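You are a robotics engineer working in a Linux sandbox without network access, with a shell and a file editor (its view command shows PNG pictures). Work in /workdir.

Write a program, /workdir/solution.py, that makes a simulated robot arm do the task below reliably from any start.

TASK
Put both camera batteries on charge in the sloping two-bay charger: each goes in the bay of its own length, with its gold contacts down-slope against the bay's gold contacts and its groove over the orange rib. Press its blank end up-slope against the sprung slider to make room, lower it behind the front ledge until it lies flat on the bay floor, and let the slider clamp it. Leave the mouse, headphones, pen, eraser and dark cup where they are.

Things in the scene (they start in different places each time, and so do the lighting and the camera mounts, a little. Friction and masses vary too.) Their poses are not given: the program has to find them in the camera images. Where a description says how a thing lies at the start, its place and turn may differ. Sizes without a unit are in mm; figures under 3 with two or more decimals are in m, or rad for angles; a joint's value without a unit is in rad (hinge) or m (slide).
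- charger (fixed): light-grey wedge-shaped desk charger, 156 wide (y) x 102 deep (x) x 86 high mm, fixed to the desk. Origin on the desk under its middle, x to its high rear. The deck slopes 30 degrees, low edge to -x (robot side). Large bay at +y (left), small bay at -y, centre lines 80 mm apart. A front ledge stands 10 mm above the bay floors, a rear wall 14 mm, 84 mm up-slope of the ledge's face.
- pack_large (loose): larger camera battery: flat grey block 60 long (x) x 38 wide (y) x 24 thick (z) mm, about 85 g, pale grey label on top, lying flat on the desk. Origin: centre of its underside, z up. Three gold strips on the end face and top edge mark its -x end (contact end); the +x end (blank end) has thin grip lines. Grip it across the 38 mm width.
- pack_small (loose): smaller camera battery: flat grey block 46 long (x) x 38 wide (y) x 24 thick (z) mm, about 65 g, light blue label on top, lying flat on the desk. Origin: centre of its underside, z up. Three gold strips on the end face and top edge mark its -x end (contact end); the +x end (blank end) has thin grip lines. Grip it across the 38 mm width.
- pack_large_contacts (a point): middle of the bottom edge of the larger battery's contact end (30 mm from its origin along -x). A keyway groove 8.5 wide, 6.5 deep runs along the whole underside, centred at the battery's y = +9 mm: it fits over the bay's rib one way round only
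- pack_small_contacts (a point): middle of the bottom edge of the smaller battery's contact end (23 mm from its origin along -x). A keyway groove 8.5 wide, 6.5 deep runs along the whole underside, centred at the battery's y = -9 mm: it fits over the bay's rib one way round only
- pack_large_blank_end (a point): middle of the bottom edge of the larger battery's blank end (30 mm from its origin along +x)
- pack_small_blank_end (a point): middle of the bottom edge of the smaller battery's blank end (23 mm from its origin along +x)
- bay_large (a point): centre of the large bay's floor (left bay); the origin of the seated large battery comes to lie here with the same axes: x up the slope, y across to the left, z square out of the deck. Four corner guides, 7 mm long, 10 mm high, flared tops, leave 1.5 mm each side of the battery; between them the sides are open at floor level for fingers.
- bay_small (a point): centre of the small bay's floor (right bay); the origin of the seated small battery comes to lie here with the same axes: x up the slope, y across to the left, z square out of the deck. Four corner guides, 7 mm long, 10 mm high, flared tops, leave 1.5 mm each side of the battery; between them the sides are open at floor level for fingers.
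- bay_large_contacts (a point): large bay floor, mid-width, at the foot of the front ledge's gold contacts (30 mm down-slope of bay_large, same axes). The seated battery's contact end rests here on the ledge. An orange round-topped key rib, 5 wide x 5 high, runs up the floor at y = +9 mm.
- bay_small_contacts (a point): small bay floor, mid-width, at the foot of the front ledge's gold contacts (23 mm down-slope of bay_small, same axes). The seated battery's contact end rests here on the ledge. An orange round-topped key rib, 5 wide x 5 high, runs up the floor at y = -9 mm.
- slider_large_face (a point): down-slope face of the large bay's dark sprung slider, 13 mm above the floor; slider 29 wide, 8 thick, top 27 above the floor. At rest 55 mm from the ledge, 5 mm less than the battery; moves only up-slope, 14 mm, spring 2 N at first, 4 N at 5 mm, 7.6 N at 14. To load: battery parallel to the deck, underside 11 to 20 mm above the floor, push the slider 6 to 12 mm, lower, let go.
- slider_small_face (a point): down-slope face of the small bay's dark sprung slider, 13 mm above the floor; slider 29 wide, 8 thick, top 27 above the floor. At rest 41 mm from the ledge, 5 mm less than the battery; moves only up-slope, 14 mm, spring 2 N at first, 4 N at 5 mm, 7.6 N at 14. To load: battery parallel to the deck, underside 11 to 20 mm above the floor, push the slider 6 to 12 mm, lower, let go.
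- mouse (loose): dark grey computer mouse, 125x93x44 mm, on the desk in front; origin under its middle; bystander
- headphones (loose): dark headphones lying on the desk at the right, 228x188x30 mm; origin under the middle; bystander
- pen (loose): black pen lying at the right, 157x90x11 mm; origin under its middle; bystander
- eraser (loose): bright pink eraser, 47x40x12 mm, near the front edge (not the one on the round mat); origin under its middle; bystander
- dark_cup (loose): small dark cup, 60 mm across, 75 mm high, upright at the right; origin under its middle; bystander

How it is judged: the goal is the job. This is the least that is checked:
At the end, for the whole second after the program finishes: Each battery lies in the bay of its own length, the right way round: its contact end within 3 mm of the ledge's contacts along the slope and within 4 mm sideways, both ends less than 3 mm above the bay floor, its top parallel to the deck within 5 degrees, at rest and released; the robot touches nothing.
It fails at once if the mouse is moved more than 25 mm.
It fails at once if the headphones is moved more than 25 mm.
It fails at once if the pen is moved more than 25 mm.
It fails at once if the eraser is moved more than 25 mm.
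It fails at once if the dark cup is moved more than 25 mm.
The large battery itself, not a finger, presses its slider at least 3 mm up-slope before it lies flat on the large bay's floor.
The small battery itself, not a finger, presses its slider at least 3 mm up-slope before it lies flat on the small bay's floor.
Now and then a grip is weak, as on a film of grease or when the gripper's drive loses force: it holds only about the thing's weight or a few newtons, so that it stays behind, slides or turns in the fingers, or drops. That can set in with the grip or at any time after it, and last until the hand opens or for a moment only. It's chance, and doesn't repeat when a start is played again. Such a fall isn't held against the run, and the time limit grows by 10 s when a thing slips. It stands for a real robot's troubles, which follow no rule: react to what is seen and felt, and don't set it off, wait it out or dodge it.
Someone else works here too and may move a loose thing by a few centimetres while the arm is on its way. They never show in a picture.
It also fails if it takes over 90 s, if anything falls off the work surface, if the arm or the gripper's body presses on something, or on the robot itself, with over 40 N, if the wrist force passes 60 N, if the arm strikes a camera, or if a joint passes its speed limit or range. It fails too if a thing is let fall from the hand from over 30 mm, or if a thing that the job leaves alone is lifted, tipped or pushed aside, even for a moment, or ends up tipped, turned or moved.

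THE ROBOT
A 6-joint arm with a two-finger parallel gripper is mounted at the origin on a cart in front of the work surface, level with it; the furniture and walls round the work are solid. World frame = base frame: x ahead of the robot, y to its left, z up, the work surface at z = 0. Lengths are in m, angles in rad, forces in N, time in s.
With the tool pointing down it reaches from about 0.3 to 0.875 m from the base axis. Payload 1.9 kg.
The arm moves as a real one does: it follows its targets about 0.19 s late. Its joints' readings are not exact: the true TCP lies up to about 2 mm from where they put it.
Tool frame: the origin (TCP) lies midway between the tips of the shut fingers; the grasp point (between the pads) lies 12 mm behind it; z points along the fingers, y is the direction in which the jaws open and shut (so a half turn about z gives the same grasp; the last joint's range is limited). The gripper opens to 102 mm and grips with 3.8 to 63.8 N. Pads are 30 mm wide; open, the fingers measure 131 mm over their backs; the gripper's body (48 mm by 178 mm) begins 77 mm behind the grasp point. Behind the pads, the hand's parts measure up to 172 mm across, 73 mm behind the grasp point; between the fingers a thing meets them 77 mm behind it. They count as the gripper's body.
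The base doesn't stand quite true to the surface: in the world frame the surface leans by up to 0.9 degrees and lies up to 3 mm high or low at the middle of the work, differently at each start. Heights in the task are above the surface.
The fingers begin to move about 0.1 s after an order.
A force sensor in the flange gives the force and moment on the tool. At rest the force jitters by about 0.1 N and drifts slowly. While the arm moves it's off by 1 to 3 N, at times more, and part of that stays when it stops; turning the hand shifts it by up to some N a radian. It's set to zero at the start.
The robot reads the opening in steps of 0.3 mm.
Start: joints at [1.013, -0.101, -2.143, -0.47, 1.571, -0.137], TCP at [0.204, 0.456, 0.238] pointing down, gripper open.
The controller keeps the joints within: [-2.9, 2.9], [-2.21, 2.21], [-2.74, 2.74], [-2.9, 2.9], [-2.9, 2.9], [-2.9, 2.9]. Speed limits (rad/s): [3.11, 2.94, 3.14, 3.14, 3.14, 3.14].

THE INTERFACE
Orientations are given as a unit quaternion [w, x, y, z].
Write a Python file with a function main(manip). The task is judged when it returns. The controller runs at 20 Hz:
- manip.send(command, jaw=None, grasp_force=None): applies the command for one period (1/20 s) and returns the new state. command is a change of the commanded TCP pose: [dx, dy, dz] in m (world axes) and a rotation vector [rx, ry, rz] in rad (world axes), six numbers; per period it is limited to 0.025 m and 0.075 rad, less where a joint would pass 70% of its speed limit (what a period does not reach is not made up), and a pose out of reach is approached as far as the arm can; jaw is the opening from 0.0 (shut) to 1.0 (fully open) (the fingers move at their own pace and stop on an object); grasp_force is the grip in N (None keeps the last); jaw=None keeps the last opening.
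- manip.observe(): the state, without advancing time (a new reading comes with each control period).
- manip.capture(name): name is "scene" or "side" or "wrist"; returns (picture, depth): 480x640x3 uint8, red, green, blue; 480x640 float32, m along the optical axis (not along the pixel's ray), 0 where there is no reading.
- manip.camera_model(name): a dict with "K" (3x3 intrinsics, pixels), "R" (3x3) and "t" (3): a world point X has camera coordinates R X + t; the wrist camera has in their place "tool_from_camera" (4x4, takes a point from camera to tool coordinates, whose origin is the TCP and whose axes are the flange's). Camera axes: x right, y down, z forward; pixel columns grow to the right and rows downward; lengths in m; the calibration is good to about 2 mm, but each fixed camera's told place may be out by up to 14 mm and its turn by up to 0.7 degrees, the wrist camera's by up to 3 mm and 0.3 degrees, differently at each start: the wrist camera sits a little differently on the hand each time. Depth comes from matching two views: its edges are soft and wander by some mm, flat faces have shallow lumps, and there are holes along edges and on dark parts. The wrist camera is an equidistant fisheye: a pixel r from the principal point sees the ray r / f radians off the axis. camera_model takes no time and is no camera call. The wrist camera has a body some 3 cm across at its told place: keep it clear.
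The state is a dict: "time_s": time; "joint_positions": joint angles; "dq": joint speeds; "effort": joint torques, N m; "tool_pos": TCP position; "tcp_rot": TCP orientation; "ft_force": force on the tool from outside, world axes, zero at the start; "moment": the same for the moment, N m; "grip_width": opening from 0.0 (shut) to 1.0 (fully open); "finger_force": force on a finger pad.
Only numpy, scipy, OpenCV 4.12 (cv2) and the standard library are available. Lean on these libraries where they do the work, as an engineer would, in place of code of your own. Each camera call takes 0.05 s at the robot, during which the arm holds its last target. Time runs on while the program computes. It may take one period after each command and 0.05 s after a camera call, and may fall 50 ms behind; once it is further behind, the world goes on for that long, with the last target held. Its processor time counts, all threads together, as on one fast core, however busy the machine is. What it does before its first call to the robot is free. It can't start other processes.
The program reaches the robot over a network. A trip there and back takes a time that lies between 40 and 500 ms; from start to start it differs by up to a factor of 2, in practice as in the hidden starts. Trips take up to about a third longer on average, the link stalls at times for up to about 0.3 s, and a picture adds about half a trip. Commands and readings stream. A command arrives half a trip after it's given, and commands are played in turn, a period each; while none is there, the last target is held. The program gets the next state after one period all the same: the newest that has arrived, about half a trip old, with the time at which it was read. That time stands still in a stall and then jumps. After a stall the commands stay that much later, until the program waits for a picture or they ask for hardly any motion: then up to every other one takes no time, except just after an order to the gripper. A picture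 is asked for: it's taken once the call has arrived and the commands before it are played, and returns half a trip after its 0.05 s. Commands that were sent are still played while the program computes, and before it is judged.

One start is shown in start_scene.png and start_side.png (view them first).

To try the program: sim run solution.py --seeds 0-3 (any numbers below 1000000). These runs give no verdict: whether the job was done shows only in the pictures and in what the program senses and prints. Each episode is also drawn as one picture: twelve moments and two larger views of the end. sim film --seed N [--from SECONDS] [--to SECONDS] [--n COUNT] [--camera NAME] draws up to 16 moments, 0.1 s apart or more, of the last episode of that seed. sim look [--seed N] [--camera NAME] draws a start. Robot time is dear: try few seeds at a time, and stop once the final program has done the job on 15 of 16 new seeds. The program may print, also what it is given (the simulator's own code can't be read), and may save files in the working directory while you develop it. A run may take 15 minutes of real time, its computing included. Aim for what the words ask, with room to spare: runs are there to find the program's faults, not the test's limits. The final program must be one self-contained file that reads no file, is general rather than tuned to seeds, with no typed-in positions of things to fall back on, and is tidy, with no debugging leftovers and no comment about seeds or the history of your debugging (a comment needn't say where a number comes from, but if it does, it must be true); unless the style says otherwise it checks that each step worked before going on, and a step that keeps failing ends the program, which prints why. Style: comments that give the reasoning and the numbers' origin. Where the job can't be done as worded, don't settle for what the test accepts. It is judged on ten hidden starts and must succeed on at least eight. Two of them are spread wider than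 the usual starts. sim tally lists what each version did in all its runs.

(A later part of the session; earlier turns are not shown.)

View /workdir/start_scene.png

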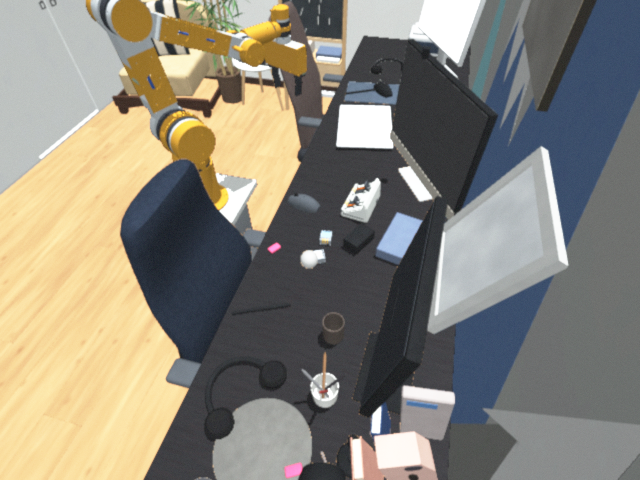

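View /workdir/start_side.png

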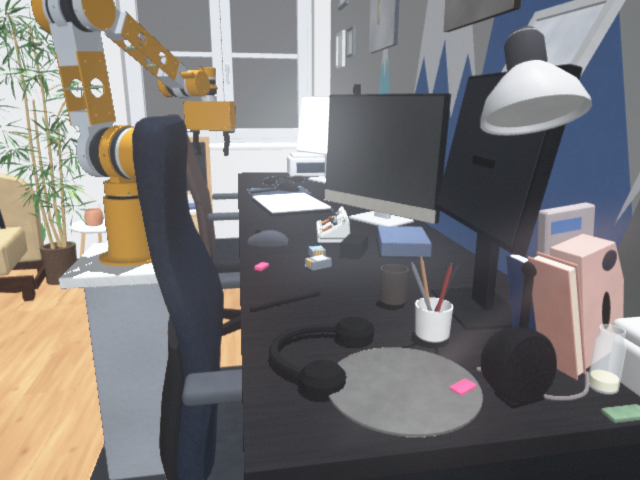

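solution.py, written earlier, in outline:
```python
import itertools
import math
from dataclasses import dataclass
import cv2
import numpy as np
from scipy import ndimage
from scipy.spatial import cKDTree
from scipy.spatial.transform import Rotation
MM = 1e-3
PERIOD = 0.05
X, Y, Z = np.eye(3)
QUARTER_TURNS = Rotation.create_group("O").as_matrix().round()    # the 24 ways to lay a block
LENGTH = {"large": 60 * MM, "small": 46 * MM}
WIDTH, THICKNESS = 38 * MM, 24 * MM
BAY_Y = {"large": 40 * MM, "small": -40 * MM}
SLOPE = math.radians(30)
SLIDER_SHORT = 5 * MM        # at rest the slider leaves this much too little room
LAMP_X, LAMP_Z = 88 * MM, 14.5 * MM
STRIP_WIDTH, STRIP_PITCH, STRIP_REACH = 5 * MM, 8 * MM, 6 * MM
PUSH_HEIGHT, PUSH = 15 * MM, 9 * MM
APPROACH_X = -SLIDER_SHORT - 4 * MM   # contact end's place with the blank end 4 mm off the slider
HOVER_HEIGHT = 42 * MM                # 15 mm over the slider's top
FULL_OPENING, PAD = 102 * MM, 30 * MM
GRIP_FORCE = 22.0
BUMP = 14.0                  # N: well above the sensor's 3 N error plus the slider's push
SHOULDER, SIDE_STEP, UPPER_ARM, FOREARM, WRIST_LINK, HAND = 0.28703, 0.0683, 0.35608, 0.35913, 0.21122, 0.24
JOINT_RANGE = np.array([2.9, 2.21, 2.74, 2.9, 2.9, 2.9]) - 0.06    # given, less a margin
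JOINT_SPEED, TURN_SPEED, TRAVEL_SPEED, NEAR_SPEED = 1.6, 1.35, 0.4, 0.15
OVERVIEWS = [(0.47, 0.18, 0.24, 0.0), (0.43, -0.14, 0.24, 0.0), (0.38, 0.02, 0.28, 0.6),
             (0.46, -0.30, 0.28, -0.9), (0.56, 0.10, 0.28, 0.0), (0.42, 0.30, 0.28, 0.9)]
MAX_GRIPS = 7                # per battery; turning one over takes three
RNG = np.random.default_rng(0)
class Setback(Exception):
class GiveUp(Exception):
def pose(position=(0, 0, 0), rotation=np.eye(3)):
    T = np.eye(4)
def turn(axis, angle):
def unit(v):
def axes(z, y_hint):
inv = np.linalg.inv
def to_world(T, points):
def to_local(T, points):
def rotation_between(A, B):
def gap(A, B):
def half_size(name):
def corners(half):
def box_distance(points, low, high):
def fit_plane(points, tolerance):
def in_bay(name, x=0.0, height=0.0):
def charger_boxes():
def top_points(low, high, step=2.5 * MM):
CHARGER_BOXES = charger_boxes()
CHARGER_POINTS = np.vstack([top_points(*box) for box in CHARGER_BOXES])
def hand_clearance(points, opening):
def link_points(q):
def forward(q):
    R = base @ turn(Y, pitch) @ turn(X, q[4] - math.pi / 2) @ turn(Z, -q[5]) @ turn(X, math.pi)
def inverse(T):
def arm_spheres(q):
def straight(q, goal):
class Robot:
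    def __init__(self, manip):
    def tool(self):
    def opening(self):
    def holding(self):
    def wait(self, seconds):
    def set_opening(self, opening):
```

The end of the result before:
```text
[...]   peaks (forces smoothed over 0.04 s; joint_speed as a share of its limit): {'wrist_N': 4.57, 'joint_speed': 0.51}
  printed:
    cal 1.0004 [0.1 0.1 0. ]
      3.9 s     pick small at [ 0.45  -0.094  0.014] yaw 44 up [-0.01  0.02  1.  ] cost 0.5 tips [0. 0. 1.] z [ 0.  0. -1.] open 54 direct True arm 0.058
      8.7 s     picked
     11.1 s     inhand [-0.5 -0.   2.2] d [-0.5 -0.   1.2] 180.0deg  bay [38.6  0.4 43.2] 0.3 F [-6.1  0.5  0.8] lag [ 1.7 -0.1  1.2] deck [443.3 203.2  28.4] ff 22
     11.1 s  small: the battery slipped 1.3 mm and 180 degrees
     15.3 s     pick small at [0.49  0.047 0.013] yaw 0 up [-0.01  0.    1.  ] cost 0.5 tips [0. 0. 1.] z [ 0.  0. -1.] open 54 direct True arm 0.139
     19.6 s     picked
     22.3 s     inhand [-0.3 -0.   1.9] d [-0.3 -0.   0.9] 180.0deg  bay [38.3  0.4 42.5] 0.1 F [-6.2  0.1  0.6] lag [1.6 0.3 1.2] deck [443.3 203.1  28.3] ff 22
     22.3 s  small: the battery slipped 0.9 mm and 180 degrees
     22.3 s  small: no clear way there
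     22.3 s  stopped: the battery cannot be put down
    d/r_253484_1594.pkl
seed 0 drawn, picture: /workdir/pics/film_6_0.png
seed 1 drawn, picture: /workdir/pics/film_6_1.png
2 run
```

```bash
cd /workdir; rm d/r_254482*; python3 -c "
import pickle,glob,numpy as np
from solution import *
np.set_printoptions(precision=2,suppress=True,linewidth=200)
sh,log=pickle.load(open('d/r_253484_1594.pkl','rb'))
p=np.array([0.20396287, 0.45597352, 0.2378876 ])
for c,k,s in log:
  p=p+c[:3]
  if 5.6<s['time_s']<11.6: print(round(s['time_s'],2),c[:3]*1e3,(s['tool_pos']-p)*1e3,np.abs(s['dq']).max().round(3),round(s['grip_width']*102,1),round(s['finger_force'],1),s['ft_force'])
print([(round(x[3]['time_s'],2),np.abs(x[3]['dq']).max().round(3)) for x in sh])
a=[x[1][0][...,::-1] for x in sh[1:10]]
cv2.imwrite('v.png',np.vstack([np.hstack(a[i:i+3]) for i in (0,3,6)]))
"
```

View /workdir/v.png

```text
5.64 [ 0.06 -0.04 -1.51] [0.43 0.13 2.78] 0.007 54.0 0.0 [-1.5  -0.77 -0.13]
5.69 [ 0.09 -0.07 -3.02] [0.27 0.27 5.61] 0.007 54.0 0.0 [-1.78 -1.06  0.19]
5.72 [ 0.16 -0.11 -4.53] [ 0.08  0.41 10.06] 0.007 54.0 0.0 [-1.8  -0.84  0.29]
5.76 [ 0.15 -0.13 -6.02] [-0.11  0.61 15.98] 0.004 54.0 0.0 [-1.83 -0.68  0.06]
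5.82 [ 0.11 -0.13 -7.5 ] [-0.21  0.78 23.37] 0.021 54.0 0.0 [-1.73 -0.83  0.11]
5.88 [ 0.07 -0.11 -7.49] [ 0.06  0.77 30.58] 0.109 54.0 0.0 [-1.91 -0.69  0.4 ]
5.93 [ 0.11 -0.13 -7.5 ] [ 0.37  0.74 37.09] 0.206 54.0 0.0 [-1.63 -0.76  0.65]
5.99 [ 0.07 -0.11 -7.49] [ 0.63  0.75 41.81] 0.306 54.0 0.0 [-2.63 -1.02  0.87]
6.04 [ 0.11 -0.13 -7.49] [ 0.75  0.8  45.52] 0.432 54.0 0.0 [-1.24 -1.1   1.22]
6.09 [ 0.05 -0.1  -7.24] [ 0.92  0.81 47.68] 0.534 54.0 0.0 [-1.32 -0.25  0.83]
6.13 [-0.02 -0.06 -5.74] [ 1.    0.94 48.22] 0.589 54.0 0.0 [-0.98 -0.18  0.57]
6.17 [-0.06 -0.03 -4.24] [ 1.01  1.07 46.65] 0.628 54.0 0.0 [-1.83 -0.71  0.69]
6.23 [-0.02 -0.02 -2.75] [ 0.88  1.26 40.7 ] 0.663 54.0 0.0 [-1.54  0.18  0.3 ]
6.27 [-0.02 -0.01 -1.25] [ 0.81  1.31 36.87] 0.674 54.0 0.0 [-1.74 -0.43  0.75]
6.33 [0. 0. 0.] [ 0.61  1.33 26.74] 0.655 54.0 0.0 [-1.77 -0.37 -0.33]
6.38 [0. 0. 0.] [ 0.25  1.37 19.4 ] 0.591 54.0 0.0 [-1.82 -0.46 -0.2 ]
6.42 [0. 0. 0.] [-0.18  1.46 13.8 ] 0.514 54.0 0.0 [-0.55  0.06  0.24]
6.49 [0. 0. 0.] [-0.92  1.61  6.48] 0.364 54.0 0.0 [-1.19 -1.05 -0.82]
6.53 [0. 0. 0.] [-1.19  1.68  3.8 ] 0.285 54.0 0.0 [-0.95 -1.13 -0.27]
6.58 [0. 0. 0.] [-1.41  1.7   0.85] 0.17 54.0 0.0 [-1.59 -0.55 -0.22]
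6.62 [0. 0. 0.] [-1.14  1.57  0.14] 0.119 54.0 0.0 [-1.17 -0.1  -0.03]
7.04 [-0.03 -0.05 -0.6 ] [0.74 0.33 1.98] 0.009 54.0 0.0 [-1.38 -0.33 -0.03]
7.1 [-0.03 -0.07 -1.19] [0.67 0.41 2.97] 0.008 54.0 0.0 [-1.44 -0.64 -0.05]
7.14 [-0.03 -0.07 -1.79] [0.61 0.52 4.61] 0.005 54.0 0.0 [-1.34 -0.62  0.12]
7.21 [-0.04 -0.07 -2.4 ] [0.58 0.6  6.85] 0.004 54.0 0.0 [-1.54 -0.86  0.12]
7.24 [-0.05 -0.06 -3.  ] [0.58 0.68 9.78] 0.009 54.0 0.0 [-1.33 -0.6  -0.18]
7.31 [-0.02 -0.   -3.  ] [ 0.49  0.72 12.5 ] 0.03 54.0 0.0 [-1.48 -0.47  0.7 ]
7.36 [-0.03  0.02 -3.  ] [ 0.34  0.7  15.01] 0.05 54.0 0.0 [-1.87 -0.88  0.72]
7.41 [-0.04  0.02 -2.4 ] [ 0.17  0.73 16.52] 0.077 54.0 0.0 [-1.6  -1.03  0.65]
7.45 [-0.03  0.02 -1.8 ] [ 0.14  0.69 17.23] 0.115 54.0 0.0 [-1.34 -0.56  0.65]
7.47 [-0.02  0.01 -1.2 ] [ 0.2   0.62 17.64] 0.139 54.0 0.0 [-1.53 -0.53  1.05]
7.56 [-0.01  0.01 -0.6 ] [ 0.4   0.41 14.57] 0.209 54.0 0.0 [-1.42 -0.95  0.46]
7.61 [-0.  0. -0.] [ 0.35  0.39 11.73] 0.231 54.0 0.0 [-1.4  -0.47  0.13]
7.66 [0. 0. 0.] [0.06 0.44 8.63] 0.226 54.0 0.0 [-1.87 -1.16  0.7 ]
7.69 [0. 0. 0.] [-0.17  0.53  6.66] 0.212 54.0 0.0 [-1.37 -1.05  0.01]
7.76 [0. 0. 0.] [-0.56  0.66  3.33] 0.159 54.0 0.0 [-1.09 -1.35  0.56]
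7.8 [0. 0. 0.] [-0.66  0.7   1.89] 0.116 54.0 0.0 [-1.55 -0.75  0.89]
7.86 [0. 0. 0.] [-0.62  0.7   0.71] 0.062 54.0 0.0 [-1.14 -0.79 -0.04]
7.91 [0. 0. 0.] [-0.42  0.62  0.41] 0.039 54.0 0.0 [-1.05 -0.79  0.1 ]
7.95 [0. 0. 0.] [-0.16  0.52  0.51] 0.028 54.0 0.0 [-1.06 -0.79  0.29]
7.99 [0. 0. 0.] [0.11 0.4  0.72] 0.022 54.0 0.0 [-0.95 -0.61  0.89]
8.06 [0. 0. 0.] [0.37 0.32 0.92] 0.007 50.5 0.0 [-1.57 -0.42  0.65]
8.11 [0. 0. 0.] [0.46 0.28 1.  ] 0.004 39.7 0.0 [-1.18 -0.81  0.2 ]
8.14 [0. 0. 0.] [0.45 0.29 1.  ] 0.002 37.8 22.0 [-1.2  -0.59 -0.2 ]
8.18 [0. 0. 0.] [0.45 0.29 1.  ] 0.002 37.8 22.0 [-1.28 -0.43  0.05]
8.25 [0. 0. 0.] [0.48 0.29 1.  ] 0.005 37.8 22.0 [-1.51 -0.8   0.84]
8.3 [0. 0. 0.] [0.53 0.26 1.  ] 0.006 37.8 22.0 [-1.7  -0.59  2.13]
8.36 [0. 0. 0.] [0.54 0.26 0.99] 0.002 37.8 22.0 [-1.66 -0.73  2.92]
8.41 [ 0.04 -0.02  1.5 ] [ 0.55  0.27 -0.52] 0.002 37.8 22.0 [-2.05 -0.24  3.24]
8.44 [ 0.08 -0.04  3.  ] [ 0.48  0.3  -3.53] 0.003 37.8 22.0 [-2.26 -0.2   3.69]
8.5 [ 0.08 -0.04  4.  ] [ 0.44  0.32 -7.52] 0.002 37.8 22.0 [-1.71 -0.26  4.54]
8.56 [ 0.02 -0.02  4.  ] [  0.44   0.33 -11.53] 0.001 37.8 22.0 [-2.37 -0.69  4.88]
8.6 [-0.04  0.    3.99] [  0.5    0.33 -15.52] 0.002 37.8 22.0 [-2.39 -0.1   4.7 ]
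8.66 [-0.03  0.    2.5 ] [  0.42   0.36 -18.  ] 0.065 37.8 22.0 [-1.36 -0.89  0.22]
8.71 [-0.01  0.    1.  ] [ -0.11   0.55 -18.77] 0.154 37.8 22.0 [-1.39 -0.94 -1.14]
8.75 [ 0.04 -0.01  1.5 ] [ -0.34   0.65 -19.1 ] 0.195 37.8 22.0 [-1.05 -0.62 -1.17]
8.81 [ 0.05 -0.02  3.  ] [ -0.3    0.64 -18.8 ] 0.279 37.8 22.0 [-1.02 -0.51 -1.28]
8.86 [ 0.1  -0.04  4.5 ] [  0.04   0.51 -19.27] 0.317 37.8 22.0 [-1.61 -1.12 -0.92]
8.89 [ 0.07 -0.03  6.  ] [  0.38   0.38 -22.36] 0.308 37.8 22.0 [-1.56 -1.19 -1.23]
8.96 [ 0.02 -0.01  7.49] [  1.24   0.06 -24.61] 0.232 37.8 22.0 [-1.81 -0.42 -0.79]
9.01 [-0.02  0.01  7.49] [  1.46  -0.02 -29.48] 0.178 37.8 22.0 [-1.41 -0.74 -0.97]
9.06 [ 0.02 -0.01  7.49] [  1.     0.14 -35.3 ] 0.22 37.8 22.0 [-0.95 -0.83 -1.24]
9.11 [-0.02  0.01  7.49] [  0.19   0.45 -41.16] 0.29 37.8 22.0 [-1.22 -1.26 -1.45]
9.15 [ 0.02 -0.01  7.49] [ -0.47   0.7  -46.55] 0.359 37.8 22.0 [-0.96 -0.65 -1.23]
9.21 [0.02 0.09 7.43] [ -1.03   0.8  -49.18] 0.454 37.8 22.0 [-1.32 -0.62 -1.1 ]
9.26 [1.61 2.86 5.03] [ -2.93  -1.94 -48.55] 0.514 37.8 22.0 [-1.19 -0.27 -1.19]
9.29 [3.19 5.66 2.65] [ -6.18  -7.59 -46.79] 0.545 37.8 22.0 [-1.34  0.5  -1.38]
9.35 [4.62 8.59 0.36] [-10.55 -16.27 -38.62] 0.579 37.8 22.0 [-1.64 -1.16 -1.11]
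9.4 [ 5.54 11.76 -1.71] [-15.72 -28.16 -29.24] 0.594 37.8 22.0 [-1.56 -0.39 -1.76]
9.46 [ 5.78 15.11 -3.4 ] [-21.04 -43.44 -16.81] 0.54 37.8 22.0 [-1.47 -0.23 -1.82]
9.51 [ 4.6  15.58 -2.83] [-24.71 -58.98  -6.31] 0.453 37.8 22.0 [-1.99 -1.24 -0.84]
9.56 [ 3.41 15.96 -2.26] [-26.1  -73.68   2.93] 0.351 37.8 22.0 [-1.29 -1.28  0.23]
9.6 [ 2.21 16.26 -1.67] [-25.79 -87.3    9.12] 0.522 37.8 22.0 [-2.14 -1.54  0.51]
9.65 [ 1.   16.46 -1.07] [-22.64 -98.23  13.77] 0.761 37.8 22.0 [-1.63 -2.88  0.14]
9.7 [-0.19 16.58 -0.46] [ -17.35 -106.36   15.71] 0.981 37.8 22.0 [-1.54 -2.44  1.24]
9.75 [-1.37 16.61  0.15] [ -10.96 -111.6    14.6 ] 1.182 37.8 22.0 [-1.9  -1.88  1.44]
9.81 [-2.54 16.57  0.77] [  -3.56 -112.12   10.42] 1.364 37.8 22.0 [-1.11 -2.26  1.13]
9.83 [-3.68 16.44  1.4 ] [   1.89 -121.08    7.32] 1.415 37.8 22.0 [-1.62 -1.76  0.13]
9.9 [-4.79 16.23  2.02] [  10.38 -116.46    1.12] 1.511 37.8 22.0 [-2.6  -1.65 -0.73]
9.94 [-5.87 15.96  2.65] [  17.86 -118.94   -3.47] 1.547 37.8 22.0 [-2.62 -1.21 -1.36]
9.97 [-6.91 15.61  3.27] [  25.56 -123.62   -7.9 ] 1.563 37.8 22.0 [-3.11 -0.81 -1.17]
10.05 [-6.69 13.18  2.29] [  32.42 -112.01  -11.43] 1.582 37.8 22.0 [-1.63 -0.52  0.31]
10.11 [-5.59  9.9   0.35] [  36.38 -102.53  -11.68] 1.591 37.8 22.0 [-3.33 -1.   -0.02]
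10.15 [-4.1   6.8  -1.79] [ 38.38 -95.53  -9.27] 1.592 37.8 22.0 [-3.45 -1.33  0.21]
10.2 [-2.46  3.82 -3.77] [ 37.27 -82.9   -4.16] 1.598 37.8 22.0 [-3.7  -0.87 -0.01]
10.26 [-0.71  0.9  -4.82] [ 32.42 -64.87   2.95] 1.583 37.8 22.0 [-3.33 -1.35 -0.02]
10.29 [-0.13 -0.03 -4.16] [ 28.81 -54.4    8.6 ] 1.549 37.8 22.0 [-2.84 -1.75 -0.96]
10.34 [-0.07 -0.01 -2.64] [ 22.86 -39.77  13.32] 1.459 37.8 22.0 [-4.04 -1.41 -1.05]
10.4 [-0.04 -0.01 -1.13] [ 15.97 -25.25  15.77] 1.301 37.8 22.0 [-5.14 -0.24 -1.59]
10.45 [0. 0. 0.] [ 10.83 -15.58  15.38] 1.117 37.8 22.0 [-5.86 -0.01 -0.02]
10.5 [0. 0. 0.] [ 6.74 -8.73 13.22] 0.901 37.8 22.0 [-5.51 -0.41 -1.67]
10.56 [0. 0. 0.] [ 3.03 -4.1   8.92] 0.658 37.8 22.0 [-6.03 -1.12 -2.63]
10.58 [0. 0. 0.] [ 1.92 -2.99  6.92] 0.561 37.8 22.0 [-5.59 -0.49 -2.25]
10.66 [0. 0. 0.] [-0.08 -1.33  1.82] 0.346 37.8 22.0 [-5.91 -0.97 -2.05]
10.69 [0. 0. 0.] [-0.46 -1.05  0.38] 0.249 37.8 22.0 [-5.75 -1.4  -2.6 ]
10.75 [0. 0. 0.] [-0.51 -0.83 -0.53] 0.148 37.8 22.0 [-5.37 -0.94 -2.3 ]
11.16 [0.05 0.01 1.52] [ 0.53  0.21 -0.24] 0.013 37.8 22.0 [-5.39 -0.97 -2.75]
11.19 [0.09 0.02 3.03] [ 0.37  0.21 -3.41] 0.01 37.8 22.0 [-5.62 -0.9  -2.2 ]
11.26 [0.14 0.03 4.55] [ 0.14  0.25 -8.17] 0.008 37.8 22.0 [-5.39 -1.07 -2.1 ]
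11.3 [0.13 0.03 6.04] [ -0.04   0.24 -14.3 ] 0.005 37.8 22.0 [-5.66 -1.12 -2.5 ]
11.36 [0.01 0.   7.5 ] [ -0.05   0.29 -21.8 ] 0.007 37.8 22.0 [-5.5  -1.17 -2.28]
11.41 [0.   0.   7.49] [  0.09   0.31 -28.94] 0.08 37.8 22.0 [-5.3  -1.24 -2.83]
11.44 [ 0.38 -0.28  6.79] [ -0.33   0.59 -35.42] 0.145 37.8 22.0 [-5.42 -1.67 -2.74]
11.51 [ 1.97 -1.41  4.04] [ -2.6    1.94 -37.51] 0.323 37.8 22.0 [-5.23 -1.5  -3.51]
11.55 [ 3.52 -2.58  1.51] [ -6.21   4.49 -36.42] 0.455 37.8 22.0 [-5.52 -1.1  -2.79]
[(0.18, np.float64(0.001)), (2.03, np.float64(0.003)), (3.85, np.float64(0.008)), (5.53, np.float64(0.008)), (6.89, np.float64(0.006)), (11.05, np.float64(0.016)), (13.73, np.float64(0.004)), (16.41, np.float64(0.013)), (17.86, np.float64(0.009)), (22.31, np.float64(0.013))]
```

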